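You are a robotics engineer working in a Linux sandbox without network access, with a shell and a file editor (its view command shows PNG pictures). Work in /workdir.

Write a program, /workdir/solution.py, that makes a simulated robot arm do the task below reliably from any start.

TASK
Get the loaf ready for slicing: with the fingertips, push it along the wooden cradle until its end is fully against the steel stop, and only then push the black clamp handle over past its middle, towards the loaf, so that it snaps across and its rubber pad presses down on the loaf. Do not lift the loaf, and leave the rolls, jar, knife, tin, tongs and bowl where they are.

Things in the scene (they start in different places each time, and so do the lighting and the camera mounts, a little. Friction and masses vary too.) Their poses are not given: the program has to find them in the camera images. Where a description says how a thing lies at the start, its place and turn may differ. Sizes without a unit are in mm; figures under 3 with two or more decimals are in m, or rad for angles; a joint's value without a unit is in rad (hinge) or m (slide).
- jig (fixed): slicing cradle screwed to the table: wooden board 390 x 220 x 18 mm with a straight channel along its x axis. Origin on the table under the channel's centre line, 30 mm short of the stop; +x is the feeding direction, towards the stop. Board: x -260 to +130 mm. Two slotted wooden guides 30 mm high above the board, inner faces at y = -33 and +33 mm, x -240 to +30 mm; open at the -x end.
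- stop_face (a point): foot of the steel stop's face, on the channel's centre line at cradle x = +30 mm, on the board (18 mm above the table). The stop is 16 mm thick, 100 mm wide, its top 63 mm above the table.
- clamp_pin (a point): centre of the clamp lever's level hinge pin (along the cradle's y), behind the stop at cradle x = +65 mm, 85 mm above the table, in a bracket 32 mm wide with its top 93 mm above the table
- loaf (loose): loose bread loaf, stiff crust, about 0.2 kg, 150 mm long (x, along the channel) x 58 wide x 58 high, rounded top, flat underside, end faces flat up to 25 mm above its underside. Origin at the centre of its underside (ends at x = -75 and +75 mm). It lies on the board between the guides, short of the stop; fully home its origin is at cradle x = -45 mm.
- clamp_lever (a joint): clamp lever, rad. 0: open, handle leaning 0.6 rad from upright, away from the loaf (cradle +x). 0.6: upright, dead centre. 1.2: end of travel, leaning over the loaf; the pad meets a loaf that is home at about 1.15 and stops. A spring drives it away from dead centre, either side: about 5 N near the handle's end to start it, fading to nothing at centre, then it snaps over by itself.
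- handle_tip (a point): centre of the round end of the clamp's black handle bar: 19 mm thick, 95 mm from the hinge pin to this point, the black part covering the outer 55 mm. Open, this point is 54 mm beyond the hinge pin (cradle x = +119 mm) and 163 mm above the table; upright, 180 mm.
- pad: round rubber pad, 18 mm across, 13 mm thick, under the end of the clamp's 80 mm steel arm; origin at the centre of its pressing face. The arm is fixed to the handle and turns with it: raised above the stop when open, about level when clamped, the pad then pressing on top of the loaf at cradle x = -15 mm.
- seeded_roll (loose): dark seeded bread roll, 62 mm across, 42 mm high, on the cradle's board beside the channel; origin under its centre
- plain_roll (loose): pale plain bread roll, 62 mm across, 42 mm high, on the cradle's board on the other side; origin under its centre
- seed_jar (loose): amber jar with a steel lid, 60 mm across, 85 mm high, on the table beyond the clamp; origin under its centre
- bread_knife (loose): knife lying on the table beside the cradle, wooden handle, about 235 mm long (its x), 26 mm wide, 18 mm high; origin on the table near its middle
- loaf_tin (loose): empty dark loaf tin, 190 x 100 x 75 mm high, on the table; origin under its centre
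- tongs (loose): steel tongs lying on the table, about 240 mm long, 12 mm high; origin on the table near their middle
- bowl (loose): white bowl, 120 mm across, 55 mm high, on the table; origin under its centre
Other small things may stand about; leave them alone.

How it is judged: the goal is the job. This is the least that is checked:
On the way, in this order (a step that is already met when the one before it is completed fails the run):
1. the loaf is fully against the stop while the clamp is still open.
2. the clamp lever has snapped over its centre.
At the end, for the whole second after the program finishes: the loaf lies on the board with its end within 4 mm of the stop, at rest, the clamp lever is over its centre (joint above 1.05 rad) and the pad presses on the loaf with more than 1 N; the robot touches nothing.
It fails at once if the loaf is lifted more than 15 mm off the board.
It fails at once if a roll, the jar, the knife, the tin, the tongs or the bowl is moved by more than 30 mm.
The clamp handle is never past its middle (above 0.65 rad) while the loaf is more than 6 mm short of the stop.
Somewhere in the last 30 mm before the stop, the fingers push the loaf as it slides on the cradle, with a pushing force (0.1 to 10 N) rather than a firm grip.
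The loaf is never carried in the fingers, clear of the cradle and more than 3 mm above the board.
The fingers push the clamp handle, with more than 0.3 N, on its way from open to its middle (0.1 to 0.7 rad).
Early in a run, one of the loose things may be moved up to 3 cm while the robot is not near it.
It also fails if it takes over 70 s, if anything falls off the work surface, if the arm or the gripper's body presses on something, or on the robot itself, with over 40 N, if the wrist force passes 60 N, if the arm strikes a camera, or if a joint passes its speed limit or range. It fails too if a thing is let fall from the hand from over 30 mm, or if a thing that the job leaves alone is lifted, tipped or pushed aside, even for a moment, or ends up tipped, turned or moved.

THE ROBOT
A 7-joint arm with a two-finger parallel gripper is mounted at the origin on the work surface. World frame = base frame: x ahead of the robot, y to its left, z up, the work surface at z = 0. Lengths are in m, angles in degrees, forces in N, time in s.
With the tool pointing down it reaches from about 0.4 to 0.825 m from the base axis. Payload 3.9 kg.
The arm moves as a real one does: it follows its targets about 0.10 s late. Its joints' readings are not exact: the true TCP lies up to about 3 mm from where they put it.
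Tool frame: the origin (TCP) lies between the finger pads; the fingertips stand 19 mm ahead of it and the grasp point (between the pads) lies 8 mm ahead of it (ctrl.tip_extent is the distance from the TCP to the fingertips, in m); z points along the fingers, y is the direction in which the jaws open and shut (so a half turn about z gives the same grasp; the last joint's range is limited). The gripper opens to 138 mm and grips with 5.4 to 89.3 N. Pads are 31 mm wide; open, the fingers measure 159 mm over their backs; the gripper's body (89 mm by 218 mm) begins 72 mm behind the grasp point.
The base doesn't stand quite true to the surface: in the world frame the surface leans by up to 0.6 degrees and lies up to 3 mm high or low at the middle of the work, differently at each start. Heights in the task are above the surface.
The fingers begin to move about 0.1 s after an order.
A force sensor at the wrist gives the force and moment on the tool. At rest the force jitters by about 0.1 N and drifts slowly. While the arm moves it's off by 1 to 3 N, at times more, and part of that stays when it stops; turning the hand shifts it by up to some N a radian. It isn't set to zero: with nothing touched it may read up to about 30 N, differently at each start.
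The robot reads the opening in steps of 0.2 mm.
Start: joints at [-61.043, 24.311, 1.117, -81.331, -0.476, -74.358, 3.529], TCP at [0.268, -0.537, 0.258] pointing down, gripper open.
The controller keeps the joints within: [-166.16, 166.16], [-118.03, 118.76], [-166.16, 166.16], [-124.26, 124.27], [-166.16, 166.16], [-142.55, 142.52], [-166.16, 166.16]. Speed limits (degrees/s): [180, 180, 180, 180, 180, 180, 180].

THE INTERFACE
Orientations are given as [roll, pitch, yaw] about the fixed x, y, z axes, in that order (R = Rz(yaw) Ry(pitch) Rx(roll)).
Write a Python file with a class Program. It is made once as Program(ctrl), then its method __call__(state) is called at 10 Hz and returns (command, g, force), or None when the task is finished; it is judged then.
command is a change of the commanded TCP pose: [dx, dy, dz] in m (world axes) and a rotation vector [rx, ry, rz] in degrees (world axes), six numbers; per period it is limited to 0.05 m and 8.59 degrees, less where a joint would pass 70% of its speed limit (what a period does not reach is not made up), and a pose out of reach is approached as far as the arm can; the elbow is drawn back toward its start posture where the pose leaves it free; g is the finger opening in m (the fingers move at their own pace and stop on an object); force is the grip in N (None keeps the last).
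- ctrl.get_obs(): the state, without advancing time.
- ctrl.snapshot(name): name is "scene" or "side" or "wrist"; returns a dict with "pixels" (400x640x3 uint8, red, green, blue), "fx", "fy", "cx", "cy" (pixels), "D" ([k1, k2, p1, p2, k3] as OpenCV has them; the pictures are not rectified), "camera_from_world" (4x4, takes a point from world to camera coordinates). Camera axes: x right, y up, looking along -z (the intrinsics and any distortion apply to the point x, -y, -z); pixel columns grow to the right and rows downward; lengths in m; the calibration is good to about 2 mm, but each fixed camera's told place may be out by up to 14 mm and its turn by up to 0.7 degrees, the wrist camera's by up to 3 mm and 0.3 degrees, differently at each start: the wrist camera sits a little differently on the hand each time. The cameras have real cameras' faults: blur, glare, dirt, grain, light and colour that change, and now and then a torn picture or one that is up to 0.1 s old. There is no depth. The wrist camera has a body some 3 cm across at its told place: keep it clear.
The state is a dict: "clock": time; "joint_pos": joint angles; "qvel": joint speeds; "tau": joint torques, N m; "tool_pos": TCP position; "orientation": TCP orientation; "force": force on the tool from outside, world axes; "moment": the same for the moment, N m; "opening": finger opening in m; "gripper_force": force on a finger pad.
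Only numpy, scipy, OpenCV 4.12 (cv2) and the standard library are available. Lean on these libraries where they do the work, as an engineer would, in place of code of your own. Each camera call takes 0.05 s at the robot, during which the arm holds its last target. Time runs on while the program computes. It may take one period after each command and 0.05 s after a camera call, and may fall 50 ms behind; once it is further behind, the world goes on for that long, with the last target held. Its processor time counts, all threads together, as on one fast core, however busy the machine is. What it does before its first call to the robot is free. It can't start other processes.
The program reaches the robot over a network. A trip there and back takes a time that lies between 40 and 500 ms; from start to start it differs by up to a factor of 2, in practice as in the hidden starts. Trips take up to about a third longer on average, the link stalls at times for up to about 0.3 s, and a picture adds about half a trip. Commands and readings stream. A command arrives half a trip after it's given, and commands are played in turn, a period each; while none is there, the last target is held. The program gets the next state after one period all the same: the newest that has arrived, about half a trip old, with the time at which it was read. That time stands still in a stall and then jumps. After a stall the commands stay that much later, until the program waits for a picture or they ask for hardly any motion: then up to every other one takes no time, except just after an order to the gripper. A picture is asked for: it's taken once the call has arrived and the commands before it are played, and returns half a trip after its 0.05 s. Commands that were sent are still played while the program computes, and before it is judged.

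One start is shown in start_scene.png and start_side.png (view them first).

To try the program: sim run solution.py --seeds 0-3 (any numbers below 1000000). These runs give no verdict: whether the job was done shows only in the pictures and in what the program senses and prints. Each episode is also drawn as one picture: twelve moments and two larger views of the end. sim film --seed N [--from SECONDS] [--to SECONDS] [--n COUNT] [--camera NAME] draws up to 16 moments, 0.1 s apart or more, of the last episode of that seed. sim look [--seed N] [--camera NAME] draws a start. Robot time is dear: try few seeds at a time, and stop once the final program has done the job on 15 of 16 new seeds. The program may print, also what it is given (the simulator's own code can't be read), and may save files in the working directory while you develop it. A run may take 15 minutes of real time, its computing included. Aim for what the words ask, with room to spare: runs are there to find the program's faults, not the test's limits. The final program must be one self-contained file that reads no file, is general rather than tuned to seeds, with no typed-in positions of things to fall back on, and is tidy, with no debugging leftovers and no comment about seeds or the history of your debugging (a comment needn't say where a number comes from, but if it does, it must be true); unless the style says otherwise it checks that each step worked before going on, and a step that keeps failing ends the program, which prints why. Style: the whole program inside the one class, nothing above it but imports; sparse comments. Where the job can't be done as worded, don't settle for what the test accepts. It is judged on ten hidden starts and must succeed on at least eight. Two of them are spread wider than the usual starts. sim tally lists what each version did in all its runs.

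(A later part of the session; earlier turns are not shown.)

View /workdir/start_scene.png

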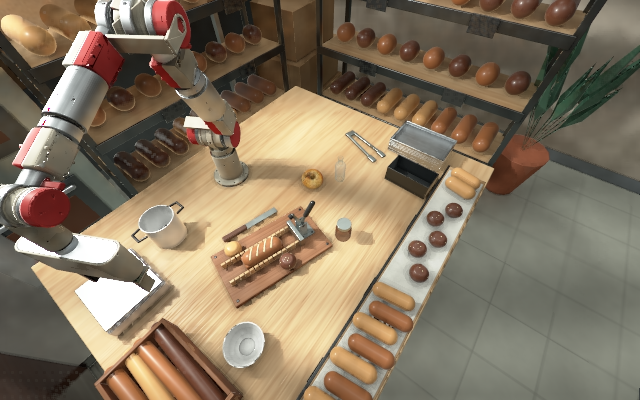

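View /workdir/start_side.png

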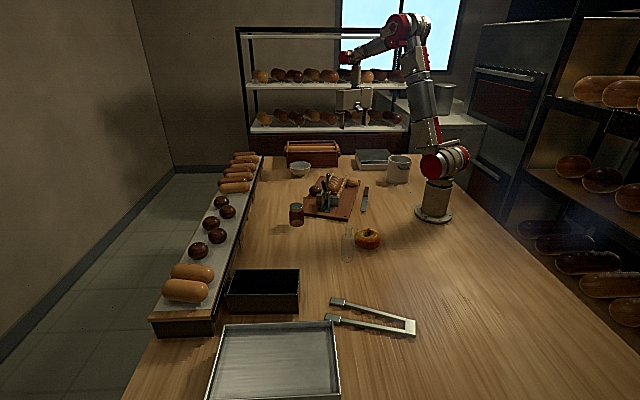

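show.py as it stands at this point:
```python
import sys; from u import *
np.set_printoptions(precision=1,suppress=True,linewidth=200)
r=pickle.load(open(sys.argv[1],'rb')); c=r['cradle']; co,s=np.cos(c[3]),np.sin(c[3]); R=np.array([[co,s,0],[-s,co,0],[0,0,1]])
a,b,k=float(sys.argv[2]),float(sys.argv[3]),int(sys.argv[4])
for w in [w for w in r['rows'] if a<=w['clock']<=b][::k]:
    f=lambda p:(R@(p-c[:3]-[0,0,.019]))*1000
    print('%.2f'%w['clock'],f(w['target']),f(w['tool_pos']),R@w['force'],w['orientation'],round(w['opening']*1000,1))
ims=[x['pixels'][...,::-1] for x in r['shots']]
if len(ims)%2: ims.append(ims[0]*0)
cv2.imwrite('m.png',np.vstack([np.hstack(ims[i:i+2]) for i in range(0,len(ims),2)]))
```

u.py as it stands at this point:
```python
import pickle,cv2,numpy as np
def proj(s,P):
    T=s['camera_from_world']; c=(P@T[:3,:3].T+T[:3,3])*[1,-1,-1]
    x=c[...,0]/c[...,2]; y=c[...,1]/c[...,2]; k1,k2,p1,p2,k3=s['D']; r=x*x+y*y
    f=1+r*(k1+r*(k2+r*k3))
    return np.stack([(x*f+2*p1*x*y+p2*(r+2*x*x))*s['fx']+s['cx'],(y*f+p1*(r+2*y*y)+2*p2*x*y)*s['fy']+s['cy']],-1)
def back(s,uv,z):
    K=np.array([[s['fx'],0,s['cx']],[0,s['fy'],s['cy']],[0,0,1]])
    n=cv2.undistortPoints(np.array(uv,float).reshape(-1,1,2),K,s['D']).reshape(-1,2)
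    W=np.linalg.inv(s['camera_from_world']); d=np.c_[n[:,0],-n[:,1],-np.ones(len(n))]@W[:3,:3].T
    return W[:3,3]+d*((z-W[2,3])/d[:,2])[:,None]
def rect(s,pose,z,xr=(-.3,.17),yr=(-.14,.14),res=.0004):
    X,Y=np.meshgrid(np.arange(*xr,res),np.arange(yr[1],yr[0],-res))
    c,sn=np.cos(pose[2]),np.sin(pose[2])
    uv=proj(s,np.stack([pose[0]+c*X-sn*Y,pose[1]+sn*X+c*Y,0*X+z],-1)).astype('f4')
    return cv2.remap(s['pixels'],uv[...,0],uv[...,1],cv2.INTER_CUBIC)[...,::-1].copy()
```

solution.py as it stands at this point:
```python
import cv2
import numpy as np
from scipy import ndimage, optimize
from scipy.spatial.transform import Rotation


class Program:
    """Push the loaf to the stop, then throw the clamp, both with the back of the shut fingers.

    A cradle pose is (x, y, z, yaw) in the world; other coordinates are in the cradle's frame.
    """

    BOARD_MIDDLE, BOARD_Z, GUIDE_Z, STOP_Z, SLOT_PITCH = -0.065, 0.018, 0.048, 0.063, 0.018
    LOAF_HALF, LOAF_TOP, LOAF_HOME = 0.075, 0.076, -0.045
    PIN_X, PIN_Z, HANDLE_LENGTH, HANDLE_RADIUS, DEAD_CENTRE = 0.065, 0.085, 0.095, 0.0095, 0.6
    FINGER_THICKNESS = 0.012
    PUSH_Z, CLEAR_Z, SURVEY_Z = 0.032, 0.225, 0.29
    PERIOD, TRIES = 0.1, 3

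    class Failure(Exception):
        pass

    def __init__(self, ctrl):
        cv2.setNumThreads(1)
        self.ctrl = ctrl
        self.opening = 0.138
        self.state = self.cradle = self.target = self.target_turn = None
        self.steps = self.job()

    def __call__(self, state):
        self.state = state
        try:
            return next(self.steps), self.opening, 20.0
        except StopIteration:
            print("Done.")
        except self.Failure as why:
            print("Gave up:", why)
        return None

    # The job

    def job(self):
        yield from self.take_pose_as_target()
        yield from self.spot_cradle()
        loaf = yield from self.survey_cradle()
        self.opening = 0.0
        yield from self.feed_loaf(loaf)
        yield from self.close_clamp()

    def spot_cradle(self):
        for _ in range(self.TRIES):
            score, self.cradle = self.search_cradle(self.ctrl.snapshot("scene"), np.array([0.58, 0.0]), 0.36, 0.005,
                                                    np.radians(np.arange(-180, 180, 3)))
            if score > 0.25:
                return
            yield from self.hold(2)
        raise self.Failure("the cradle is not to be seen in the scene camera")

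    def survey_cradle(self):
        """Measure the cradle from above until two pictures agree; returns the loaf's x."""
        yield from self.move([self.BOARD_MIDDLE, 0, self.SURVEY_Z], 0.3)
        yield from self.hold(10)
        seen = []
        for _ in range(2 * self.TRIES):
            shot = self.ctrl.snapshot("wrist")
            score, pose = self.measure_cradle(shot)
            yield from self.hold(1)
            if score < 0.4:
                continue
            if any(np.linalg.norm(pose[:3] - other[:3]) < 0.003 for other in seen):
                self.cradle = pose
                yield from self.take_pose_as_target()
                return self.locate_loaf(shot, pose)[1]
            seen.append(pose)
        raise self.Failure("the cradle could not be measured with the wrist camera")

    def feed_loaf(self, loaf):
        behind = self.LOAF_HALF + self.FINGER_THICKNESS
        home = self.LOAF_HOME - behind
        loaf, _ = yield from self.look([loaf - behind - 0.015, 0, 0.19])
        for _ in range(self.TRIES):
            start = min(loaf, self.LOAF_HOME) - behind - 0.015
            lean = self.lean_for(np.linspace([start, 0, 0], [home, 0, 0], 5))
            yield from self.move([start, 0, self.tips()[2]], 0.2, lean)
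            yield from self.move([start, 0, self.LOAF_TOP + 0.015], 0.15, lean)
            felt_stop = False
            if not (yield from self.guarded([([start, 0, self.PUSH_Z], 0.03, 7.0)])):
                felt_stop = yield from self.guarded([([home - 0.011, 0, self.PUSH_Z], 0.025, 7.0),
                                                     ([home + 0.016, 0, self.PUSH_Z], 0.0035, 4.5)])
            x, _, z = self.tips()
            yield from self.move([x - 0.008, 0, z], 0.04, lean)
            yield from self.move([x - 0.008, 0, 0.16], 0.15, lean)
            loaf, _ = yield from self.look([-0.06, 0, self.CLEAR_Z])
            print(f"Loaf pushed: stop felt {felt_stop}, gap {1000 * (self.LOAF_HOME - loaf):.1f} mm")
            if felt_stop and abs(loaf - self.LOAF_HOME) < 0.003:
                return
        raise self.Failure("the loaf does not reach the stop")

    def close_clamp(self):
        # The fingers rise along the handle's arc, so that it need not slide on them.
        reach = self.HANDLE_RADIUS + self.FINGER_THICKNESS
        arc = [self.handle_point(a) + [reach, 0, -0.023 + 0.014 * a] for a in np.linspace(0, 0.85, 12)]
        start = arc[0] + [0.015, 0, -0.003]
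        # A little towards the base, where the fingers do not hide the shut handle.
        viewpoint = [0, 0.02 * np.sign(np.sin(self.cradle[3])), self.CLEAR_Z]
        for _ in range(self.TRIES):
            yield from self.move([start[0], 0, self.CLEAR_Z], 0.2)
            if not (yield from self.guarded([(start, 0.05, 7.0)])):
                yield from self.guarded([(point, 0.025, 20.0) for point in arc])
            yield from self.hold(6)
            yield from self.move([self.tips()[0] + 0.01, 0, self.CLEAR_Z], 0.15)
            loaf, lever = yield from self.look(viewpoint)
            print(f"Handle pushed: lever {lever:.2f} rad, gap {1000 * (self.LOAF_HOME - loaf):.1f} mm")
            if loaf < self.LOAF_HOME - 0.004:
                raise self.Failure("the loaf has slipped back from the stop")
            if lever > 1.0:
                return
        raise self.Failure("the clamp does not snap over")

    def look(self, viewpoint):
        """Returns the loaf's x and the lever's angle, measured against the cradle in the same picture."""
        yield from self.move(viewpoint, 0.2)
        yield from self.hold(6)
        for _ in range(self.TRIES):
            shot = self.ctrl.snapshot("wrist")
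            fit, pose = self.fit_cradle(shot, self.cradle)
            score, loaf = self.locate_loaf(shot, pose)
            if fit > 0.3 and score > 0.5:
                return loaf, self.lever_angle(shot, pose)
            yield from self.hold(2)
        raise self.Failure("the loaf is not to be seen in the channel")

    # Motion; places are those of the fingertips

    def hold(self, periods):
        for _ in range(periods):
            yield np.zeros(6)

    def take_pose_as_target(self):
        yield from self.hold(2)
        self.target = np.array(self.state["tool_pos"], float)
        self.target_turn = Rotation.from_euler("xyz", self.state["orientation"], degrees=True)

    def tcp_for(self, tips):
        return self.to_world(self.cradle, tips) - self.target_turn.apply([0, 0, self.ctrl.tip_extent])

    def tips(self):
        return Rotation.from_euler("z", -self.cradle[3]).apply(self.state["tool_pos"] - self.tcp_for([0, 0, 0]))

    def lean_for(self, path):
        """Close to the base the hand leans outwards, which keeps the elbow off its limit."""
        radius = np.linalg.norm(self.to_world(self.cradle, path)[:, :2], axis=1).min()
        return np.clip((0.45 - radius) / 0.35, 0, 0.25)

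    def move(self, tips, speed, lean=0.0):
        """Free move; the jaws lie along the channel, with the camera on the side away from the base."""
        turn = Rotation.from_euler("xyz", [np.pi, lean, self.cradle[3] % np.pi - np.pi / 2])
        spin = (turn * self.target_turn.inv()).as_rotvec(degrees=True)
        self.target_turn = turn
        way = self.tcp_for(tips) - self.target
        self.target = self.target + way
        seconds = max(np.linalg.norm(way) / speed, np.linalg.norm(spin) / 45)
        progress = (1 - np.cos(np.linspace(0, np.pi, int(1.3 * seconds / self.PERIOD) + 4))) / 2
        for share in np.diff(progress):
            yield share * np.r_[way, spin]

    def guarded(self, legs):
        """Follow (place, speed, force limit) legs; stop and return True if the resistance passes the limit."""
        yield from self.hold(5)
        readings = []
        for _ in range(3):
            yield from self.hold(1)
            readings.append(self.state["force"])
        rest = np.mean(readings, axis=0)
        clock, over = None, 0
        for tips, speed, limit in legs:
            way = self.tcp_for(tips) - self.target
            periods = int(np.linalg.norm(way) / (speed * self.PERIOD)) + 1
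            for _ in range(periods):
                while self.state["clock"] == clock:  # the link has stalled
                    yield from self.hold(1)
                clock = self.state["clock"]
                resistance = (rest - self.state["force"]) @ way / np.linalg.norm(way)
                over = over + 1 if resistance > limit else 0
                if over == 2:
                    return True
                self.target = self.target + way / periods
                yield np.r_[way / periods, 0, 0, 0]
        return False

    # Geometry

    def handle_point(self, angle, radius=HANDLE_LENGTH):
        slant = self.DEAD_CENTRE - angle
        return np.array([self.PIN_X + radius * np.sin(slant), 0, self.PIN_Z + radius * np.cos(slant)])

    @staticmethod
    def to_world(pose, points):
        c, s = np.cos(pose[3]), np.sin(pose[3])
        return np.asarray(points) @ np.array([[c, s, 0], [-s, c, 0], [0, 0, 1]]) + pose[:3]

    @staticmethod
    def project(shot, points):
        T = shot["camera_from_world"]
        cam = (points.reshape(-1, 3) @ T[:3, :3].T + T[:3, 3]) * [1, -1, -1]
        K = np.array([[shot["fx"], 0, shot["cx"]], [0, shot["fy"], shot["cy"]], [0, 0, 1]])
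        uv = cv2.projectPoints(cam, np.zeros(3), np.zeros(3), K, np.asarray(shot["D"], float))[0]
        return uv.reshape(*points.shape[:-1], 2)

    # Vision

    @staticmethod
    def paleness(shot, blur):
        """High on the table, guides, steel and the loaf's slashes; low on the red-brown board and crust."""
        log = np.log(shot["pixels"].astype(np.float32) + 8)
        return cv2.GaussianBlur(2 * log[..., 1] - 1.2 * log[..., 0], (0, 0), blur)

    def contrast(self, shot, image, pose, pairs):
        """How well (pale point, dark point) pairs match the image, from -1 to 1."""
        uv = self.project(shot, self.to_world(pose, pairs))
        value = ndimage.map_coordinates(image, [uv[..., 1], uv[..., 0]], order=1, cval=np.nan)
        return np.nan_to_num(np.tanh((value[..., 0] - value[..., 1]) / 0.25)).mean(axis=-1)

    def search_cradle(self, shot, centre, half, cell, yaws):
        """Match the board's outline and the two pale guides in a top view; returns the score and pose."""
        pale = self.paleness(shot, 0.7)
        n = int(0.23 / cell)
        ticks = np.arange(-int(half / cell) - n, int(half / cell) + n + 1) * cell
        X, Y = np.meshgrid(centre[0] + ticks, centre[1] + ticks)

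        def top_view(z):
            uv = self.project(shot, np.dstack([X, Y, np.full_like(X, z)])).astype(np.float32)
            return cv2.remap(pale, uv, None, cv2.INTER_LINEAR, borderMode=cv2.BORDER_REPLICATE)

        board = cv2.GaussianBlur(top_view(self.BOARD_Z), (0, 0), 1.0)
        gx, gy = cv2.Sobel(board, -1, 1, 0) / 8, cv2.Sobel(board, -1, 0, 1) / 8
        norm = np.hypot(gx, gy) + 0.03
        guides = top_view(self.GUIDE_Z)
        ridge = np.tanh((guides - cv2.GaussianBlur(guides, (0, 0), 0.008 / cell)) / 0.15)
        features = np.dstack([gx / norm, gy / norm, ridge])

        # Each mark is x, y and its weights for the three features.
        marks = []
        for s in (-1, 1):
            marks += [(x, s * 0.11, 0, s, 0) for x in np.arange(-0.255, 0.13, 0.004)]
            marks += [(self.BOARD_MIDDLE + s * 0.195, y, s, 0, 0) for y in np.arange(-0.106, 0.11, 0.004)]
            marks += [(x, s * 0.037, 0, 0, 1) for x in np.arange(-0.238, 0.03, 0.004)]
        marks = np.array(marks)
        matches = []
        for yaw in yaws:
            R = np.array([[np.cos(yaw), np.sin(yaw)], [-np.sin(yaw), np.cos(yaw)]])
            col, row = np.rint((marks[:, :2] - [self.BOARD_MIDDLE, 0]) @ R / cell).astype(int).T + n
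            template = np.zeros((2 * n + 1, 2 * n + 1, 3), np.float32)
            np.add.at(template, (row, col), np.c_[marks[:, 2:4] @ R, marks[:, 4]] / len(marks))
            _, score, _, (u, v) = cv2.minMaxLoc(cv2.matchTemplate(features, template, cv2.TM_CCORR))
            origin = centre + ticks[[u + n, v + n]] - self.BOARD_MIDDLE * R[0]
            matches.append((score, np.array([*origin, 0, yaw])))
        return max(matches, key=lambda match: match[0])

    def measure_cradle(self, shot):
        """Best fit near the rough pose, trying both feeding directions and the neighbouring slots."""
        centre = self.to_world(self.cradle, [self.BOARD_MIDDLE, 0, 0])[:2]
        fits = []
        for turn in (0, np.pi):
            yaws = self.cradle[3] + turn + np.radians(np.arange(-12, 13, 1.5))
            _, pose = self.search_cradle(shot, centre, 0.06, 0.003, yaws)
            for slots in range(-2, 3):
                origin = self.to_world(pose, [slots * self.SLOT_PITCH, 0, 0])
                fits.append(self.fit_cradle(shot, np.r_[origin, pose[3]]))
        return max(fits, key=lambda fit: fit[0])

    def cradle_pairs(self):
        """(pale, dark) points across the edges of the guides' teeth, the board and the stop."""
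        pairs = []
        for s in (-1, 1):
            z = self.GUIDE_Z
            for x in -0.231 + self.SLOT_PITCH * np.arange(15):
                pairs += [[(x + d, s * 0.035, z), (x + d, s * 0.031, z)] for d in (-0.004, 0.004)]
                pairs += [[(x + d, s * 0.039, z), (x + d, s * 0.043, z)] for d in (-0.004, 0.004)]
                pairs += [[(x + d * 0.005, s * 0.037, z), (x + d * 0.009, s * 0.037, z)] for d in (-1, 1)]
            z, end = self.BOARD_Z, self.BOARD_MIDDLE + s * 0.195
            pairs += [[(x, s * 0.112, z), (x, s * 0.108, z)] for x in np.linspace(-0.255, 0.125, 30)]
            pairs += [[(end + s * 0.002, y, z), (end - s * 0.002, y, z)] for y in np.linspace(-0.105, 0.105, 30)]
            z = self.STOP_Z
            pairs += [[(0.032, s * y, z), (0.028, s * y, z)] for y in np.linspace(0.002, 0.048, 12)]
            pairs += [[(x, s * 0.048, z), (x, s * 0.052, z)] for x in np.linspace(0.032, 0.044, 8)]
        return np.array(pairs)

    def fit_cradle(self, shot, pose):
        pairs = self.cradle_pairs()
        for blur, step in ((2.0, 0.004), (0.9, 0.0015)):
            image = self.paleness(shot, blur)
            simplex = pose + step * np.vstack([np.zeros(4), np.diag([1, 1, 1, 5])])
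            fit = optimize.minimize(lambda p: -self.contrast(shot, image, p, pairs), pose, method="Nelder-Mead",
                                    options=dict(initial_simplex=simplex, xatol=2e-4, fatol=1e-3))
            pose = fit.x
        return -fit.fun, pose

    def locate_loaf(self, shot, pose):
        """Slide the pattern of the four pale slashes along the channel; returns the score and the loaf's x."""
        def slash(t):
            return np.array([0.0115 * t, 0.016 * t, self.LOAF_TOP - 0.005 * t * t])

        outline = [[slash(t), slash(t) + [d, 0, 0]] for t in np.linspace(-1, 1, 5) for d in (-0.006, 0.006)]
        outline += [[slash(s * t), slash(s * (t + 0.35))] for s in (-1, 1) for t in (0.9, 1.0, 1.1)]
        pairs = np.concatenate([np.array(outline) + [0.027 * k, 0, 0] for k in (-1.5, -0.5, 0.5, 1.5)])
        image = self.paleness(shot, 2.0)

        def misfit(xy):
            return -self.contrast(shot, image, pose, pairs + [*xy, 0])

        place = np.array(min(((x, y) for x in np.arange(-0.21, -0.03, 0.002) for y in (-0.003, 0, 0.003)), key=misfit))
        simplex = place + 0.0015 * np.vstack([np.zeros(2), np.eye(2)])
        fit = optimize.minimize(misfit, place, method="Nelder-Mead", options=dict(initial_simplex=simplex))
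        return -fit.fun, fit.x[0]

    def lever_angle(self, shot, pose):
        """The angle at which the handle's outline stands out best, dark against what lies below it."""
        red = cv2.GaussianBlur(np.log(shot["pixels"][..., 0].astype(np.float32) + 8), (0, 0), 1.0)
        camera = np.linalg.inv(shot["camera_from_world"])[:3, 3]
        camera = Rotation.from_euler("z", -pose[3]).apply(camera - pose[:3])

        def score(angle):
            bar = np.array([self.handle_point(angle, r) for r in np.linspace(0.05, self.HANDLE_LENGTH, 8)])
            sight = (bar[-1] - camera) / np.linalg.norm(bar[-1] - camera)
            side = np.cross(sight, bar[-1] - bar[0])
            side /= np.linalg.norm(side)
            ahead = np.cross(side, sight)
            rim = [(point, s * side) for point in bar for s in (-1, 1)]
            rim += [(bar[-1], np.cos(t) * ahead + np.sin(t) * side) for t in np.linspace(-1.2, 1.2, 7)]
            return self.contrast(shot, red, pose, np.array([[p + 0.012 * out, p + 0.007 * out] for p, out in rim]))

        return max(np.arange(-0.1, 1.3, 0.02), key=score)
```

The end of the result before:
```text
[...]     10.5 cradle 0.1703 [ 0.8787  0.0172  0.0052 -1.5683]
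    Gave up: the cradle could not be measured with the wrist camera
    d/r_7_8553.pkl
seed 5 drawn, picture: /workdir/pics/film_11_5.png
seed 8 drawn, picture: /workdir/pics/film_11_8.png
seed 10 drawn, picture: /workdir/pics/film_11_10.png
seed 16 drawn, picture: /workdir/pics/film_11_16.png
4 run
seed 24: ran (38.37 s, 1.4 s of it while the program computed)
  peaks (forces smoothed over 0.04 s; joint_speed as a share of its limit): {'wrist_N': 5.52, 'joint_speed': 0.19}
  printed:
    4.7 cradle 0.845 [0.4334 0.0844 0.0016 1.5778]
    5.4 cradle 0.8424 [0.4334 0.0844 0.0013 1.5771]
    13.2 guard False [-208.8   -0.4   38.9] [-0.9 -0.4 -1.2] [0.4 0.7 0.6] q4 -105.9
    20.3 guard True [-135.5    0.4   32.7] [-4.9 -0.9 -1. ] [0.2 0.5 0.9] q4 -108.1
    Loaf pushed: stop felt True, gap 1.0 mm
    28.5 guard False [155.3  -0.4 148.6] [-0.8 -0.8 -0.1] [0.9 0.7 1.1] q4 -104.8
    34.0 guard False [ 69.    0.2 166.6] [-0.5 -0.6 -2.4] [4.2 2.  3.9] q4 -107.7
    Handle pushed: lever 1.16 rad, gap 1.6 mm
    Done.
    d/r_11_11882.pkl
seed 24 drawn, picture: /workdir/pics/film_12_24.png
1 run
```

```bash
cd /workdir; python3 show.py d/r_7_8553.pkl 0 0 2 >/dev/null; python3 -c "
import cv2; m=cv2.imread('m.png'); cv2.imwrite('m.png',m[:400])
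from u import *; from solution import Program
P=Program(None); r=pickle.load(open('d/r_7_8553.pkl','rb')); s=r['shots'][0]; ys=np.radians(np.arange(-180,180,3))
print(P.search_cradle(s,np.array([.58,0]),.36,.005,ys),P.search_cradle(s,np.array([.52,-.15]),.1,.005,ys))
p=P.paleness(s,.7); cv2.imwrite('m.png',np.vstack([m[:400],cv2.resize(np.hstack([s['pixels'][180:380,140:460,::-1],cv2.cvtColor(cv2.normalize(p[180:380,140:460],None,0,255,cv2.NORM_MINMAX).astype('u1'),8)]),None,fx=2,fy=2)]))"
```

View /workdir/m.png

```text
(0.3537501096725464, array([ 0.89      , -0.005     ,  0.        , -1.57079633])) (0.29990795254707336, array([ 0.54182324, -0.10221482,  0.        ,  1.30899694]))
Traceback (most recent call last):
  File "/workdir/show.py", line 7, in <module>
    print('%.2f'%w['clock'],f(w['target']),f(w['tool_pos']),R@w['force'],w['orientation'],round(w['opening']*1000,1))
                            ~^^^^^^^^^^^^^
  File "/workdir/show.py", line 6, in <lambda>
    f=lambda p:(R@(p-c[:3]-[0,0,.019]))*1000
                   ~^~~~~~
TypeError: unsupported operand type(s) for -: 'NoneType' and 'float'
Traceback (most recent call last):
  File "<string>", line 6, in <module>
    p=P.paleness(s,.7); cv2.imwrite('m.png',np.vstack([m[:400],cv2.resize(np.hstack([s['pixels'][180:380,140:460,::-1],cv2.cvtColor(cv2.normalize(p[180:380,140:460],None,0,255,cv2.NORM_MINMAX).astype('u1'),8)]),None,fx=2,fy=2)]))
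                                            ~~~~~~~~~^^^^^^^^^^^^^^^^^^^^^^^^^^^^^^^^^^^^^^^^^^^^^^^^^^^^^^^^^^^^^^^^^^^^^^^^^^^^^^^^^^^^^^^^^^^^^^^^^^^^^^^^^^^^^^^^^^^^^^^^^^^^^^^^^^^^^^^^^^^^^^^^^^^^^^^^^^^^^^^^^^^^^^^^^^^^^^^
ValueError: all the input array dimensions except for the concatenation axis must match exactly, but along dimension 1, the array at index 0 has size 1920 and the array at index 1 has size 1280
```

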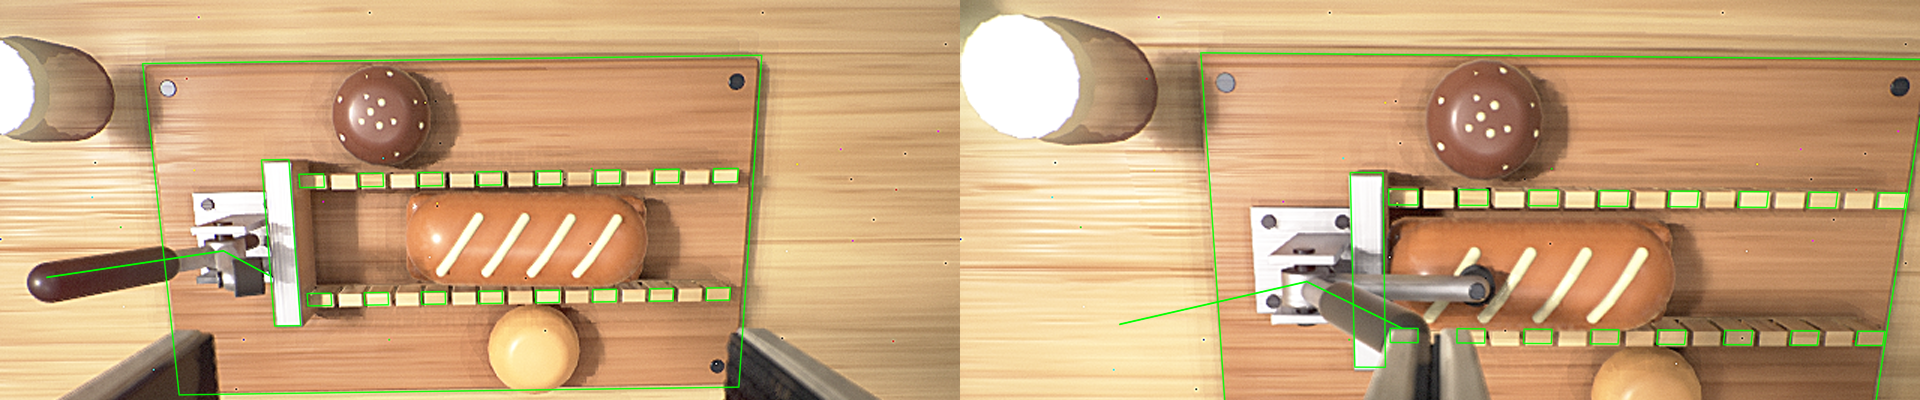

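```bash
cd /workdir; python3 -c "
from u import *; from solution import Program
P=Program(None); r=pickle.load(open('d/r_7_8553.pkl','rb')); s=r['shots'][0]
p=P.paleness(s,.7); cv2.imwrite('m.png',np.vstack([np.hstack([x['pixels'][...,::-1] for x in r['shots'][:2]]),cv2.resize(np.hstack([s['pixels'][180:380,140:460,::-1],cv2.cvtColor(cv2.normalize(p[180:380,140:460],None,0,255,cv2.NORM_MINMAX).astype('u1'),8)]),None,fx=2,fy=2)]))"
```

View /workdir/m.png

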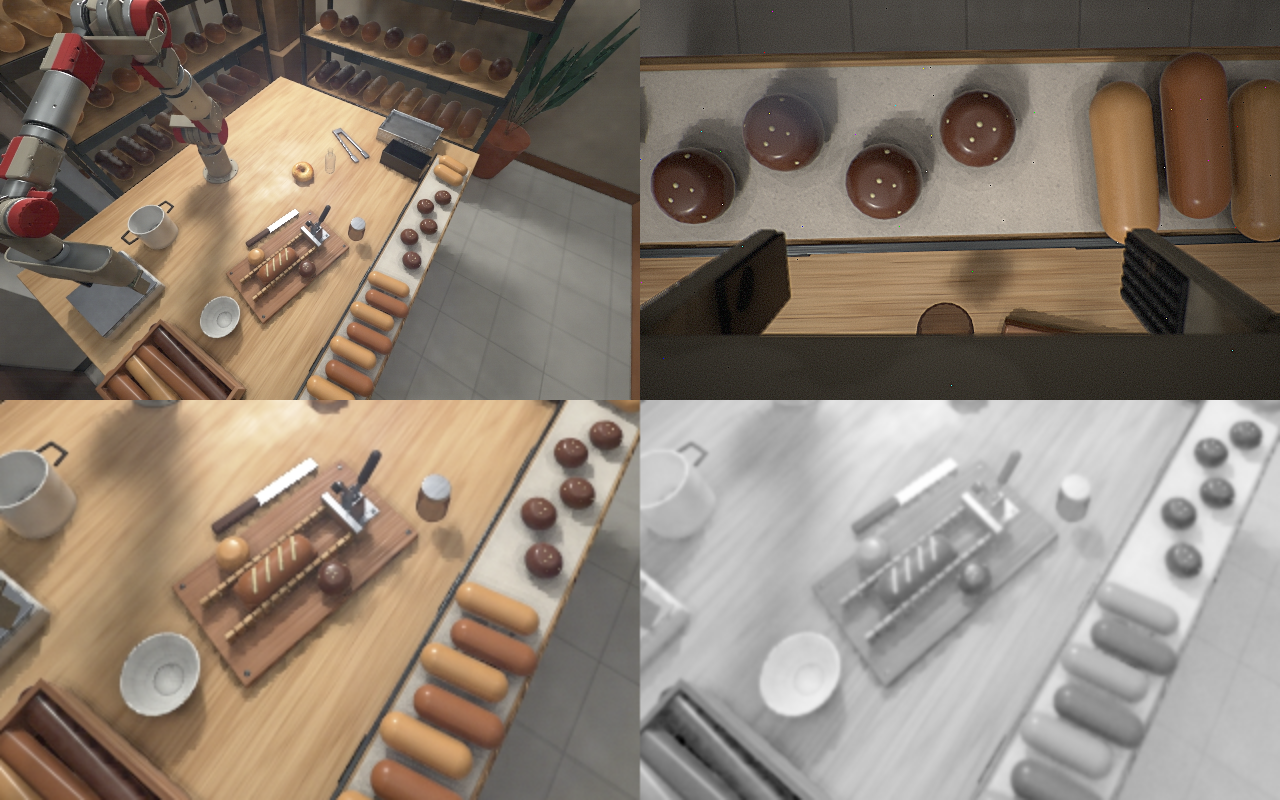

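```bash
cd /workdir; mkdir -p L; for i in 1 2 3 4 5 6; do cp pics/look_$i.png L/$i.png; done; for i in $(seq 8 37); do cp pics/look_$i.png L/$((i-1)).png; done
time (for s in $(seq 37 110); do f=$(sim look --seed $s | awk '{print $2}'); cp $f L/$s.png; done); ls L | wc -l
cat > t4.py <<'E'
from u import *; from solution import Program; import glob,sys
from multiprocessing import Pool
o=pickle.load(open('d/p1.pkl','rb')); P=Program(None)
def maps(s,wG,wR,eps,rs):
    cell=.005;half=.36;centre=np.array([.58,0]);n=46
    log=np.log(s['pixels'].astype('f4')+8); pale=cv2.GaussianBlur(wG*log[...,1]-wR*log[...,0],(0,0),.7)
    ticks=np.arange(-72-n,72+n+1)*cell; X,Y=np.meshgrid(centre[0]+ticks,centre[1]+ticks)
    tv=lambda z:cv2.remap(pale,proj(s,np.dstack([X,Y,X*0+z])).astype('f4'),None,1,borderMode=1)
    b=cv2.GaussianBlur(tv(.018),(0,0),1.); gx,gy=cv2.Sobel(b,-1,1,0)/8,cv2.Sobel(b,-1,0,1)/8; nm=np.hypot(gx,gy)+eps
    g=tv(.048); ridge=np.tanh((g-cv2.GaussianBlur(g,(0,0),1.6))/rs); F=np.dstack([gx/nm,gy/nm,ridge])
    parts=[np.array([(x,k*.11,0,k,0) for x in np.arange(-.255,.13,.004) for k in(-1,1)]),np.array([(-.065+k*.195,y,k,0,0) for y in np.arange(-.106,.11,.004) for k in(-1,1)]),np.array([(x,k*.037,0,0,1) for x in np.arange(-.238,.03,.004) for k in(-1,1)])]
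    out=[]
    for yaw in np.radians(np.arange(-180,180,3)):
        R=np.array([[np.cos(yaw),np.sin(yaw)],[-np.sin(yaw),np.cos(yaw)]]); m=[]
        for mk in parts:
            col,row=np.rint((mk[:,:2]+[.065,0])@R/cell).astype(int).T+n
            t=np.zeros((93,93,3),'f4'); np.add.at(t,(row,col),np.c_[mk[:,2:4]@R,mk[:,4]]/len(mk)); m.append(cv2.matchTemplate(F,t,cv2.TM_CCORR))
        out.append(m)
    return np.array(out),X[n:-n,n:-n],Y[n:-n,n:-n]
cfg=[(2,1.2,.03,.15),(2,1.2,.01,.07),(2,1.6,.007,.05)]
def job(i):
    s=dict(o['ascene'],pixels=cv2.imread(f'L/{i}.png')[...,::-1].copy()); res=[]
    for c in cfg:
        M,X,Y=maps(s,*c)
        for S in (M.mean(1),np.cbrt(np.maximum(M,0).prod(1)),M.min(1)):
            a=S.max(0); v,u=np.unravel_index(a.argmax(),a.shape); far=np.hypot(X-X[v,u],Y-Y[v,u])>.08
            res.append([a[v,u],a[far].max(),X[v,u],Y[v,u],S[:,v,u].argmax()*3-180])
    return res
with Pool(4) as p: R=np.array(p.map(job,range(1,111)))
np.save('R.npy',R); med=np.median(R,1)
for k in range(R.shape[1]):
    bad=np.hypot(*(R[:,k,2:4]-med[:,2:4]).T)>.04; ratio=R[:,k,0]/R[:,k,1]
    print(cfg[k//3],k%3,'bad',np.where(bad)[0]+1,'min score %.2f max other %.2f'%(R[~bad,k,0].min(),R[:,k,1].max()),np.sort(ratio)[:5].round(2),np.argsort(ratio)[:5]+1)
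print(med[:,2:4].min(0),med[:,2:4].max(0),np.sort(R[:,4,4]%180))
E
time python3 t4.py
```

```text
110
(2, 1.2, 0.03, 0.15) 0 bad [ 9 99] min score 0.24 max other 0.54 [1.04 1.05 1.07 1.09 1.11] [83 51 62  9 99]
(2, 1.2, 0.03, 0.15) 1 bad [ 9 10 94 99] min score 0.23 max other 0.48 [1.   1.01 1.01 1.02 1.02] [10  9 51 55 83]
(2, 1.2, 0.03, 0.15) 2 bad [ 9 10 51 55 83 94 99] min score 0.17 max other 0.41 [1.01 1.02 1.04 1.04 1.04] [56 83 51  9 33]
(2, 1.2, 0.01, 0.07) 0 bad [99] min score 0.35 max other 0.63 [1.03 1.05 1.07 1.08 1.09] [92 51 62  9 99]
(2, 1.2, 0.01, 0.07) 1 bad [10 55 99] min score 0.32 max other 0.59 [1.01 1.02 1.04 1.06 1.08] [94 51 55 10 92]
(2, 1.2, 0.01, 0.07) 2 bad [10 55 56 94 99] min score 0.31 max other 0.50 [1.04 1.06 1.06 1.07 1.09] [83 33 10  9 55]
(2, 1.6, 0.007, 0.05) 0 bad [ 9 56 62 67 83 99] min score 0.41 max other 0.66 [1.   1.01 1.01 1.08 1.09] [56  9 99 67 43]
(2, 1.6, 0.007, 0.05) 1 bad [ 9 56 62 67 83 99] min score 0.39 max other 0.62 [1.   1.01 1.02 1.04 1.07] [43 99 67 56  9]
(2, 1.6, 0.007, 0.05) 2 bad [ 9 43 56 62 67 83 94 99] min score 0.31 max other 0.48 [1.   1.   1.   1.05 1.06] [94 99 67  9 43]
[ 0.405 -0.235] [0.94  0.145] [ 66.  66.  69.  69.  69.  69.  69.  69.  69.  69.  72.  72.  72.  72.
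  75.  75.  75.  75.  78.  78.  78.  78.  78.  78.  78.  78.  78.  78.
  81.  81.  81.  81.  81.  81.  81.  81.  81.  81.  81.  81.  84.  84.
  84.  84.  84.  84.  84.  84.  84.  87.  87.  87.  87.  87.  87.  87.
  87.  87.  87.  87.  90.  90.  90.  90.  90.  90.  90.  90.  93.  93.
  93.  93.  93.  93.  93.  93.  96.  96.  96.  96.  96.  96.  99.  99.
  99.  99.  99.  99.  99.  99.  99. 102. 102. 102. 102. 102. 102. 102.
 105. 105. 105. 105. 108. 108. 108. 108. 108. 108. 108. 108.]

real	3m16.471s
user	0m2.382s
sys	0m0.619s

real	2m34.158s
user	9m57.142s
sys	0m4.765s
```

```bash
cd /workdir; python3 -c "
import numpy as np,cv2
np.set_printoptions(precision=2,suppress=True)
R=np.load('R.npy'); ims=[]
for i in (9,10,51,55,56,62,67,83,92,94,99,43):
    print(i,R[i-1,3],R[i-1,0]); im=cv2.imread(f'L/{i}.png')[140:380,140:460]; l=np.log(cv2.GaussianBlur(im.astype('f4'),(0,0),1)+8); c=l[...,2]-l[...,1]
    ims.append(np.hstack([im,cv2.cvtColor(np.clip((c-np.median(c))*500+128,0,255).astype('u1'),8)]))
cv2.imwrite('m.png',np.vstack([np.hstack(ims[i:i+3]) for i in range(0,12,3)]))"
```

View /workdir/m.png

```text
9 [  0.43   0.4    0.79  -0.24 -90.  ] [ 0.32  0.3   0.54  0.04 78.  ]
10 [ 0.52  0.47  0.51 -0.18 78.  ] [ 0.42  0.34  0.51 -0.18 78.  ]
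51 [ 0.45  0.43  0.5  -0.17 81.  ] [ 0.34  0.32  0.5  -0.17 81.  ]
55 [   0.47    0.39    0.51    0.01 -105.  ] [   0.35    0.28    0.51    0.01 -105.  ]
56 [  0.35   0.3    0.94   0.06 -90.  ] [  0.24   0.21   0.94   0.06 -90.  ]
62 [ 0.43  0.4   0.82 -0.21 90.  ] [ 0.31  0.29  0.82 -0.21 90.  ]
67 [ 0.57  0.46  0.58  0.01 78.  ] [   0.4     0.34    0.58    0.   -102.  ]
83 [ 0.41  0.34  0.55 -0.01 75.  ] [ 0.24  0.23  0.55 -0.01 75.  ]
92 [ 0.56  0.55  0.45  0.03 72.  ] [ 0.46  0.41  0.45  0.03 72.  ]
94 [ 0.51  0.43  0.47  0.08 69.  ] [ 0.38  0.32  0.47  0.08 69.  ]
99 [  0.43   0.39   0.47   0.01 108.  ] [ 0.27  0.25  0.81 -0.26 87.  ]
43 [  0.64   0.41   0.52  -0.14 102.  ] [  0.43   0.27   0.52  -0.14 102.  ]
```

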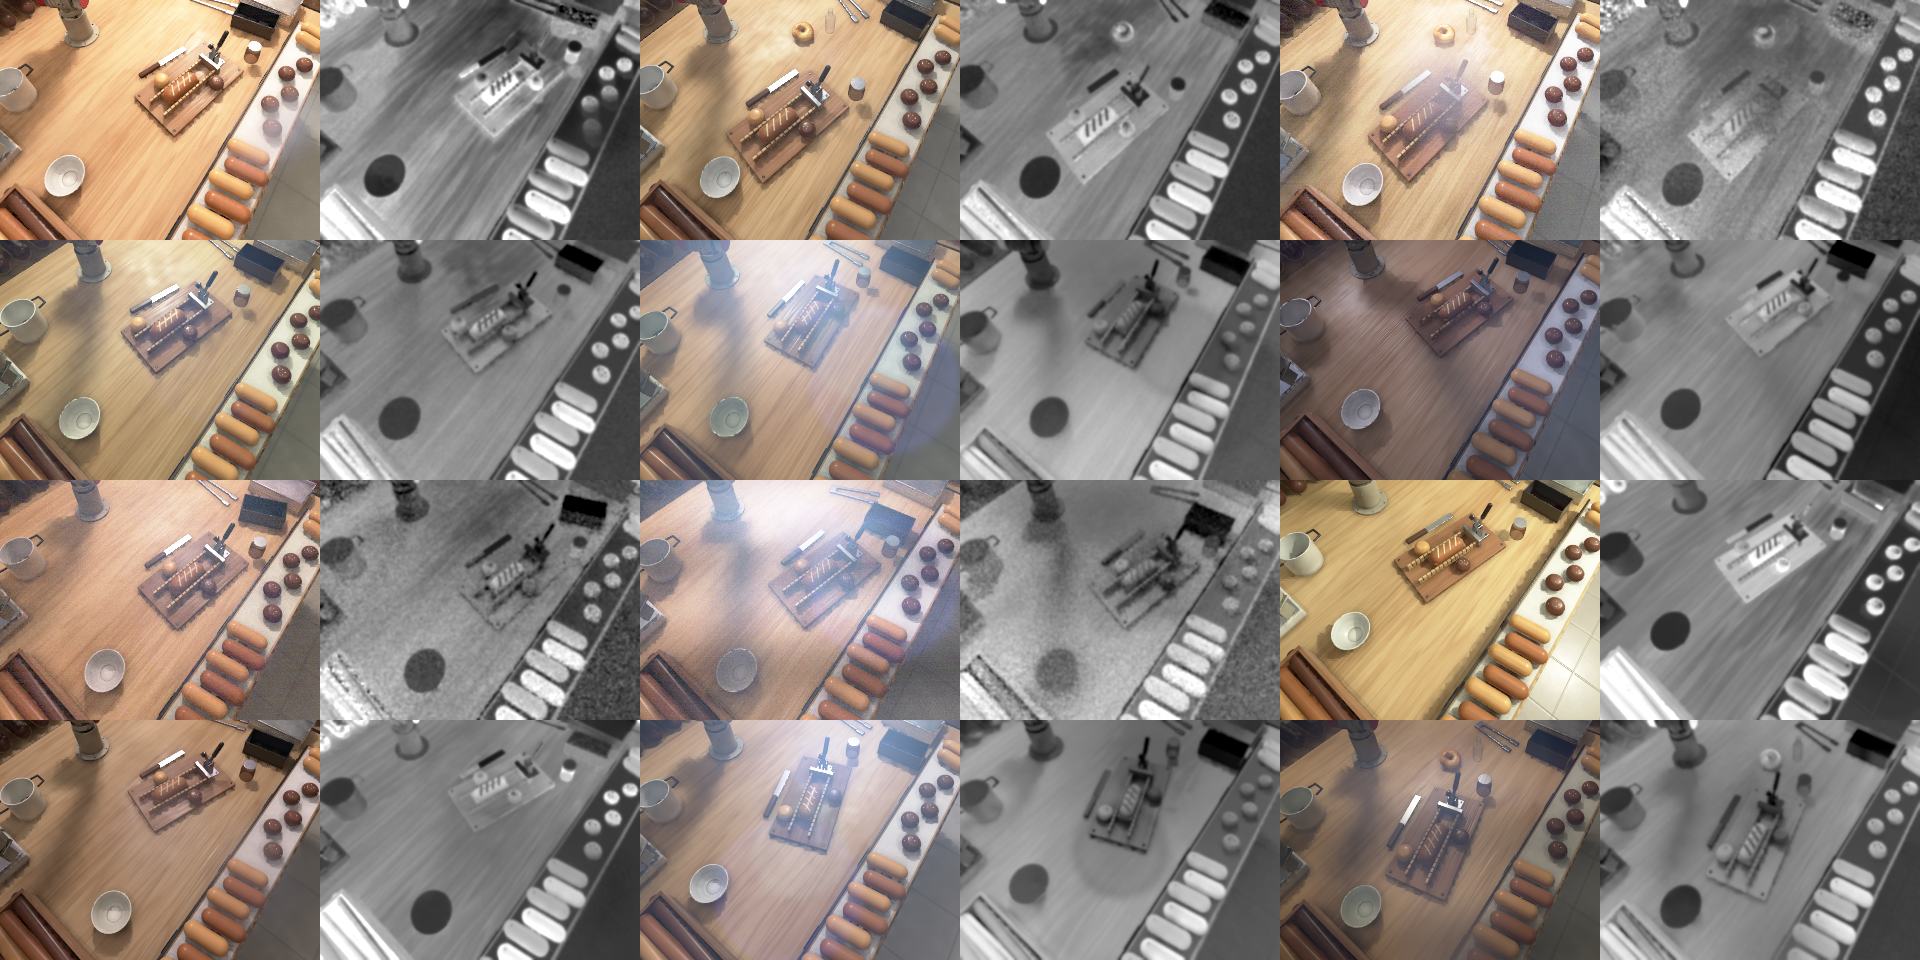

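```bash
cd /workdir; python3 - <<'E'
s=open('t4.py').read()
s=s.replace("def maps(s,wG,wR,eps,rs):","def maps(s,wG,wR,eps,rs,bl):").replace("tv(.018),(0,0),1.)","tv(.018),(0,0),bl)")
s=s.replace("cfg=[(2,1.2,.03,.15),(2,1.2,.01,.07),(2,1.6,.007,.05)]","cfg=[(2,1.2,.03,.15,1),(2,1.2,.01,.07,1.6),(1,0,.03,.15,1),(1,0,.012,.1,1.6)]")
s=s.replace("a=S.max(0);","a=S.max(0)*(np.hypot(X,Y)<.75)*(np.hypot(X,Y)>.3);")
s=s.replace("o=pickle","cv2.setNumThreads(1)\no=pickle")
open('t4.py','w').write(s)
E
python3 t4.py
```

```text
(2, 1.2, 0.03, 0.15, 1) 0 bad [56] min score 0.24 max other 0.54 [1.07 1.18 1.19 1.2  1.21] [56  9  7 62 29]
(2, 1.2, 0.03, 0.15, 1) 1 bad [56] min score 0.23 max other 0.48 [1.13 1.14 1.22 1.23 1.25] [ 9 56 29 10  7]
(2, 1.2, 0.03, 0.15, 1) 2 bad [10 55 56] min score 0.16 max other 0.41 [1.06 1.08 1.19 1.23 1.26] [94 55  9 10 56]
(2, 1.2, 0.01, 0.07, 1.6) 0 bad [56] min score 0.38 max other 0.64 [1.07 1.08 1.14 1.17 1.19] [ 9 56 96 29  7]
(2, 1.2, 0.01, 0.07, 1.6) 1 bad [56] min score 0.37 max other 0.60 [1.04 1.07 1.17 1.19 1.2 ] [56  9 10 51 29]
(2, 1.2, 0.01, 0.07, 1.6) 2 bad [55 56] min score 0.30 max other 0.50 [1.11 1.22 1.23 1.26 1.29] [94  9 55 56 62]
(1, 0, 0.03, 0.15, 1) 0 bad [54 56] min score 0.30 max other 0.49 [1.16 1.17 1.17 1.19 1.2 ] [71 51  9 10 93]
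(1, 0, 0.03, 0.15, 1) 1 bad [18 54 56] min score 0.24 max other 0.42 [1.02 1.07 1.14 1.15 1.15] [50 10 94 18  9]
(1, 0, 0.03, 0.15, 1) 2 bad [10 18 33 51 55 56 68 94] min score 0.17 max other 0.37 [1.   1.03 1.05 1.06 1.07] [68 55 94 10 64]
(1, 0, 0.012, 0.1, 1.6) 0 bad [54 56] min score 0.38 max other 0.57 [1.11 1.16 1.17 1.19 1.2 ] [ 9 93 68 62 30]
(1, 0, 0.012, 0.1, 1.6) 1 bad [33 54 55 56 94] min score 0.33 max other 0.52 [1.05 1.06 1.09 1.12 1.17] [18 94 62 55 93]
(1, 0, 0.012, 0.1, 1.6) 2 bad [10 18 55 56 68 94] min score 0.24 max other 0.49 [1.04 1.07 1.07 1.08 1.09] [55 68 18 10 33]
[ 0.405 -0.205] [0.655 0.145] [ 12.  66.  69.  69.  69.  69.  69.  69.  69.  69.  72.  72.  72.  72.
  72.  75.  75.  75.  75.  75.  75.  78.  78.  78.  78.  78.  78.  78.
  78.  78.  78.  78.  78.  81.  81.  81.  81.  81.  81.  81.  81.  81.
  81.  81.  84.  84.  84.  84.  84.  84.  84.  84.  84.  84.  87.  87.
  87.  87.  87.  87.  87.  87.  87.  90.  90.  90.  90.  93.  93.  93.
  93.  93.  93.  93.  93.  93.  96.  96.  96.  96.  96.  99.  99.  99.
  99.  99.  99.  99.  99.  99.  99. 102. 102. 102. 102. 102. 102. 102.
 105. 105. 105. 105. 108. 108. 108. 108. 108. 108. 108. 108.]
```

```bash
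cd /workdir; python3 - <<'E'
s=open('solution.py').read()
a=s.index('    def job(self)'); b=s.index('    def feed_loaf')
s=s[:a]+'''    def job(self):
        yield from self.take_pose_as_target()
        loaf = yield from self.find_cradle()
        self.opening = 0.0
        yield from self.feed_loaf(loaf)
        yield from self.close_clamp()

    def find_cradle(self):
        """Spot the cradle from afar and confirm it from close by; returns the loaf's x."""
        middle = np.array([np.mean(self.REACH), 0])
        for camera in ("scene", "wrist", "wrist"):
            if camera == "wrist":
                yield from self.move_tcp([*middle, self.LOOKOUT_Z], Rotation.from_euler("x", np.pi), 0.3)
                yield from self.hold(6)
            yaws = np.radians(np.arange(-180, 180, 3))
            self.cradle = self.search_cradle(self.ctrl.snapshot(camera), middle, 0.36, 0.005, yaws)
            loaf = yield from self.survey_cradle()
            if loaf is not None:
                return loaf
            print(f"No cradle where the {camera} camera suggested it")
        raise self.Failure("the cradle was not found")

    def survey_cradle(self):
        """Measure the cradle from above until two pictures agree; returns the loaf's x, or None."""
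        yield from self.move([self.BOARD_MIDDLE, 0, self.SURVEY_Z], 0.3)
        yield from self.hold(10)
        seen, misses = [], 0
        while misses < 2 and len(seen) < 4:
            shot = self.ctrl.snapshot("wrist")
            score, pose = self.measure_cradle(shot)
            yield from self.take_pose_as_target()
            if score < 0.4:
                misses += 1
            elif any(np.linalg.norm(pose[:3] - other[:3]) < 0.003 for other in seen):
                self.cradle = pose
                return self.locate_loaf(shot, pose)[1]
            else:
                seen.append(pose)
        return None

'''+s[b:]
a=s.index('    def move(self'); b=s.index('    def guarded')
s=s[:a]+'''    def move(self, tips, speed, lean=0.0):
        """Free move; the jaws lie along the channel, with the camera on the side away from the base."""
        turn = Rotation.from_euler("xyz", [np.pi, lean, self.cradle[3] % np.pi - np.pi / 2])
        yield from self.move_tcp(self.tcp_for(tips, turn), turn, speed)

    def move_tcp(self, place, turn, speed):
        way = place - self.target
        spin = (turn * self.target_turn.inv()).as_rotvec(degrees=True)
        self.target, self.target_turn = self.target + way, turn
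        seconds = max(np.linalg.norm(way) / speed, np.linalg.norm(spin) / 45)
        progress = (1 - np.cos(np.linspace(0, np.pi, int(1.3 * seconds / self.PERIOD) + 4))) / 2
        for share in np.diff(progress):
            yield share * np.r_[way, spin]

'''+s[b:]
def rep(x,y):
    global s
    assert s.count(x)==1,x; s=s.replace(x,y)
rep('''    def tcp_for(self, tips):
        return self.to_world(self.cradle, tips) - self.target_turn.apply([0, 0, self.ctrl.tip_extent])''','''    def tcp_for(self, tips, turn):
        return self.to_world(self.cradle, tips) - turn.apply([0, 0, self.ctrl.tip_extent])''')
rep('''        return Rotation.from_euler("z", -self.cradle[3]).apply(self.state["tool_pos"] - self.tcp_for([0, 0, 0]))''','''        offset = self.state["tool_pos"] - self.tcp_for([0, 0, 0], self.target_turn)
        return Rotation.from_euler("z", -self.cradle[3]).apply(offset)''')
rep("way = self.tcp_for(tips) - self.target\n            periods","way = self.tcp_for(tips, self.target_turn) - self.target\n            periods")
rep("    PUSH_Z, CLEAR_Z, SURVEY_Z = 0.032, 0.225, 0.29\n","    PUSH_Z, CLEAR_Z, SURVEY_Z, LOOKOUT_Z = 0.032, 0.225, 0.29, 0.44\n    REACH = (0.35, 0.75)  # distances from the base at which the board's middle is looked for\n")
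rep("in a top view; returns the score and pose.","in a top view; returns a rough pose.")
rep('''        marks = np.array(marks)
''','''        marks = np.array(marks)
        radius = np.hypot(X, Y)[n:-n, n:-n]
        in_reach = ((radius > self.REACH[0]) & (radius < self.REACH[1])).astype(np.uint8)
''')
rep("cv2.TM_CCORR))\n","cv2.TM_CCORR), in_reach)\n")
rep("key=lambda match: match[0])","key=lambda match: match[0])[1]")
rep("_, pose = self.search_cradle","pose = self.search_cradle")
rep('''            return cv2.remap(pale, uv, None, cv2.INTER_LINEAR, borderMode=cv2.BORDER_REPLICATE)''','''            return cv2.remap(pale, uv, None, cv2.INTER_LINEAR, borderValue=np.nan)''')
rep("features = np.dstack([gx / norm, gy / norm, ridge])","features = np.nan_to_num(np.dstack([gx / norm, gy / norm, ridge]))")
open('solution.py','w').write(s)
E
cat > t5.py <<'E'
from u import *; from solution import Program; import glob
np.set_printoptions(precision=3,suppress=True)
P=Program(None); ys=np.radians(np.arange(-180,180,3)); m=np.array([.55,0])
print(P.search_cradle(pickle.load(open('d/p1.pkl','rb'))['bwrist'],m,.36,.005,ys))
for f in sorted(glob.glob('d/r_*')):
    r=pickle.load(open(f,'rb')); print(f,r['cradle'],*[P.search_cradle(s,m,.36,.005,ys) for s in r['shots'][:2]])
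E
python3 t5.py
cat solution.py tail.py > dev.py; (cat dev.py; cat <<'E'
    def search_cradle(s,shot,*a):
        return np.array([.5,-.42,0,.3]) if shot['fx']<300 else super().search_cradle(shot,*a)
E
) > dev_fb.py;  sim run dev.py --seeds 10,56,99; sim run dev_fb.py --seeds 8
```

```text
[ 0.525 -0.013  0.     1.885]
d/r_10_8551.pkl [ 0.593  0.095 -0.002  1.704] [0.585 0.084 0.    1.728] [0.59  0.094 0.    1.728]
d/r_11_11882.pkl [0.433 0.084 0.001 1.577] [0.43  0.075 0.    1.571] [0.435 0.085 0.    1.571]
d/r_2_4223.pkl [ 0.522 -0.013 -0.     1.882] [ 0.53  -0.023  0.     1.885] [ 0.525 -0.018  0.     1.885]
d/r_3_5150.pkl [0.434 0.084 0.001 1.577] [0.43  0.075 0.    1.571] [0.435 0.085 0.    1.571]
d/r_4_5151.pkl [0.452 0.092 0.005 1.44 ] [0.44  0.079 0.    1.414] [0.447 0.09  0.    1.466]
d/r_5_5147.pkl [0.567 0.116 0.002 1.375] [ 0.551 -0.014  0.    -1.78 ] [0.569 0.119 0.    1.361]
d/r_6_5152.pkl [0.434 0.074 0.007 1.461] [0.442 0.065 0.    1.466] [0.432 0.06  0.    1.466]
d/r_7_8553.pkl [ 0.89  -0.005  0.    -1.571] [ 0.542 -0.102  0.     1.309] [0.66  0.16  0.    1.571]
d/r_8_8552.pkl [0.432 0.057 0.006 1.461] [0.442 0.065 0.    1.466] [0.432 0.06  0.    1.466]
d/r_9_8555.pkl [0.408 0.208 0.001 1.768] [0.426 0.184 0.    1.78 ] [0.406 0.209 0.    1.78 ]
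seed 10: ran (38.24 s, 1.62 s of it while the program computed)
  peaks (forces smoothed over 0.04 s; joint_speed as a share of its limit): {'wrist_N': 8.45, 'joint_speed': 0.15}
  printed:
    4.2 cradle 0.8039 [ 0.539  -0.1103 -0.0004  1.3235]
    5.1 cradle 0.8014 [ 0.5389 -0.1103  0.0001  1.3235]
    12.6 guard False [-210.8   -0.3   38.1] [-0.5 -0.2 -0.7] [0.4 0.4 0.5] q4 -98.2
    20.4 guard True [-134.3    0.7   32.4] [-6.1 -1.1 -1.2] [0.  0.5 0.4] q4 -101.7
    Loaf pushed: stop felt True, gap -0.5 mm
    28.4 guard False [155.2  -0.3 152.8] [-0.2 -0.6 -0.4] [1.1 0.4 0.7] q4 -92.0
    34.0 guard False [ 70.3  -0.8 166.6] [-0.2 -2.7 -1.9] [5.5 0.8 4.3] q4 -94.0
    Handle pushed: lever 1.14 rad, gap -0.1 mm
    Done.
    d/r_13_16992.pkl
seed 56: ran (48.02 s, 3.34 s of it while the program computed)
  peaks (forces smoothed over 0.04 s; joint_speed as a share of its limit): {'wrist_N': 9.27, 'joint_speed': 0.25}
  printed:
    6.3 cradle 0.1911 [ 0.6947  0.3232 -0.0191  1.5684]
    7.3 cradle 0.1922 [ 0.6945  0.3255 -0.021   1.5699]
    No cradle where the scene camera suggested it
    13.5 cradle 0.7958 [ 0.4792  0.1055 -0.0001  1.6208]
    14.5 cradle 0.793 [0.4795 0.1055 0.0002 1.6192]
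    21.7 guard False [-192.6   -0.1   38.4] [-0.4 -0.5 -0.8] [0.3 0.5 0.4] q4 -110.7
    30.1 guard True [-129.8    0.1   32.5] [-6.1 -1.1 -1.4] [0.1 0.5 1.4] q4 -112.5
    Loaf pushed: stop felt True, gap -1.3 mm
    38.2 guard False [155.2  -0.1 147.6] [-0.5 -0.5 -0.1] [0.7 0.5 0.8] q4 -98.3
    43.7 guard False [ 67.8   0.4 166.3] [-0.2 -0.7 -1.9] [3.8 1.7 0.6] q4 -101.4
    Handle pushed: lever 1.10 rad, gap -0.9 mm
    Done.
    d/r_14_16993.pkl
seed 99: ran (39.48 s, 1.56 s of it while the program computed)
  peaks (forces smoothed over 0.04 s; joint_speed as a share of its limit): {'wrist_N': 6.91, 'joint_speed': 0.15}
  printed:
    4.9 cradle 0.8963 [ 0.4703  0.0732 -0.0019  1.9003]
    5.8 cradle 0.9008 [ 0.4703  0.0734 -0.0009  1.8973]
    13.2 guard False [-205.7    0.    38.5] [-0.7 -0.5 -0.8] [0.5 0.2 0.3] q4 -102.9
    21.6 guard True [-129.9    0.7   32.5] [-5.1 -1.  -0.9] [0.4 0.6 0.5] q4 -108.6
    Loaf pushed: stop felt True, gap -1.9 mm
    29.7 guard False [155.2  -0.2 147.9] [-0.4 -1.6 -0.2] [3.3 1.2 0.7] q4 -107.7
    35.2 guard False [ 68.3  -0.2 166.7] [-0.9 -0.3 -1.4] [5.6 2.1 5. ] q4 -108.7
    Handle pushed: lever 1.10 rad, gap -0.9 mm
    Done.
    d/r_12_16995.pkl
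seed 10 drawn, picture: /workdir/pics/film_15_10.png
seed 56 drawn, picture: /workdir/pics/film_15_56.png
seed 99 drawn, picture: /workdir/pics/film_15_99.png
3 run
seed 8: ran (45.52 s, 2.67 s of it while the program computed)
  peaks (forces smoothed over 0.04 s; joint_speed as a share of its limit): {'wrist_N': 9.96, 'joint_speed': 0.22}
  printed:
    2.6 cradle 0.1324 [ 0.3353 -0.4642  0.0018  3.1103]
    3.8 cradle 0.1339 [ 0.3352 -0.464   0.0009  3.1108]
    No cradle where the scene camera suggested it
    11.0 cradle 0.7813 [0.4078 0.2081 0.0019 1.7677]
    12.2 cradle 0.7724 [0.4077 0.2081 0.0017 1.7684]
    19.7 guard False [-191.9    0.1   41.9] [-0.3 -0.4 -0.2] [0.6 0.4 0.8] q4 -116.5
    27.3 guard True [-132.3    0.6   32.3] [-6.4 -0.9 -0.9] [0.7 0.4 0.6] q4 -117.7
    Loaf pushed: stop felt True, gap -0.1 mm
    35.5 guard False [155.1   0.1 152.8] [-0.6 -0.6 -0.3] [0.6 0.6 0.6] q4 -100.5
    41.0 guard False [ 71.4   0.7 166.4] [-0.4 -0.5 -2.2] [3.1 0.7 0.6] q4 -104.7
    Handle pushed: lever 1.16 rad, gap 0.6 mm
    Done.
    d/r_15_19778.pkl
seed 8 drawn, picture: /workdir/pics/film_16_8.png
1 run
```

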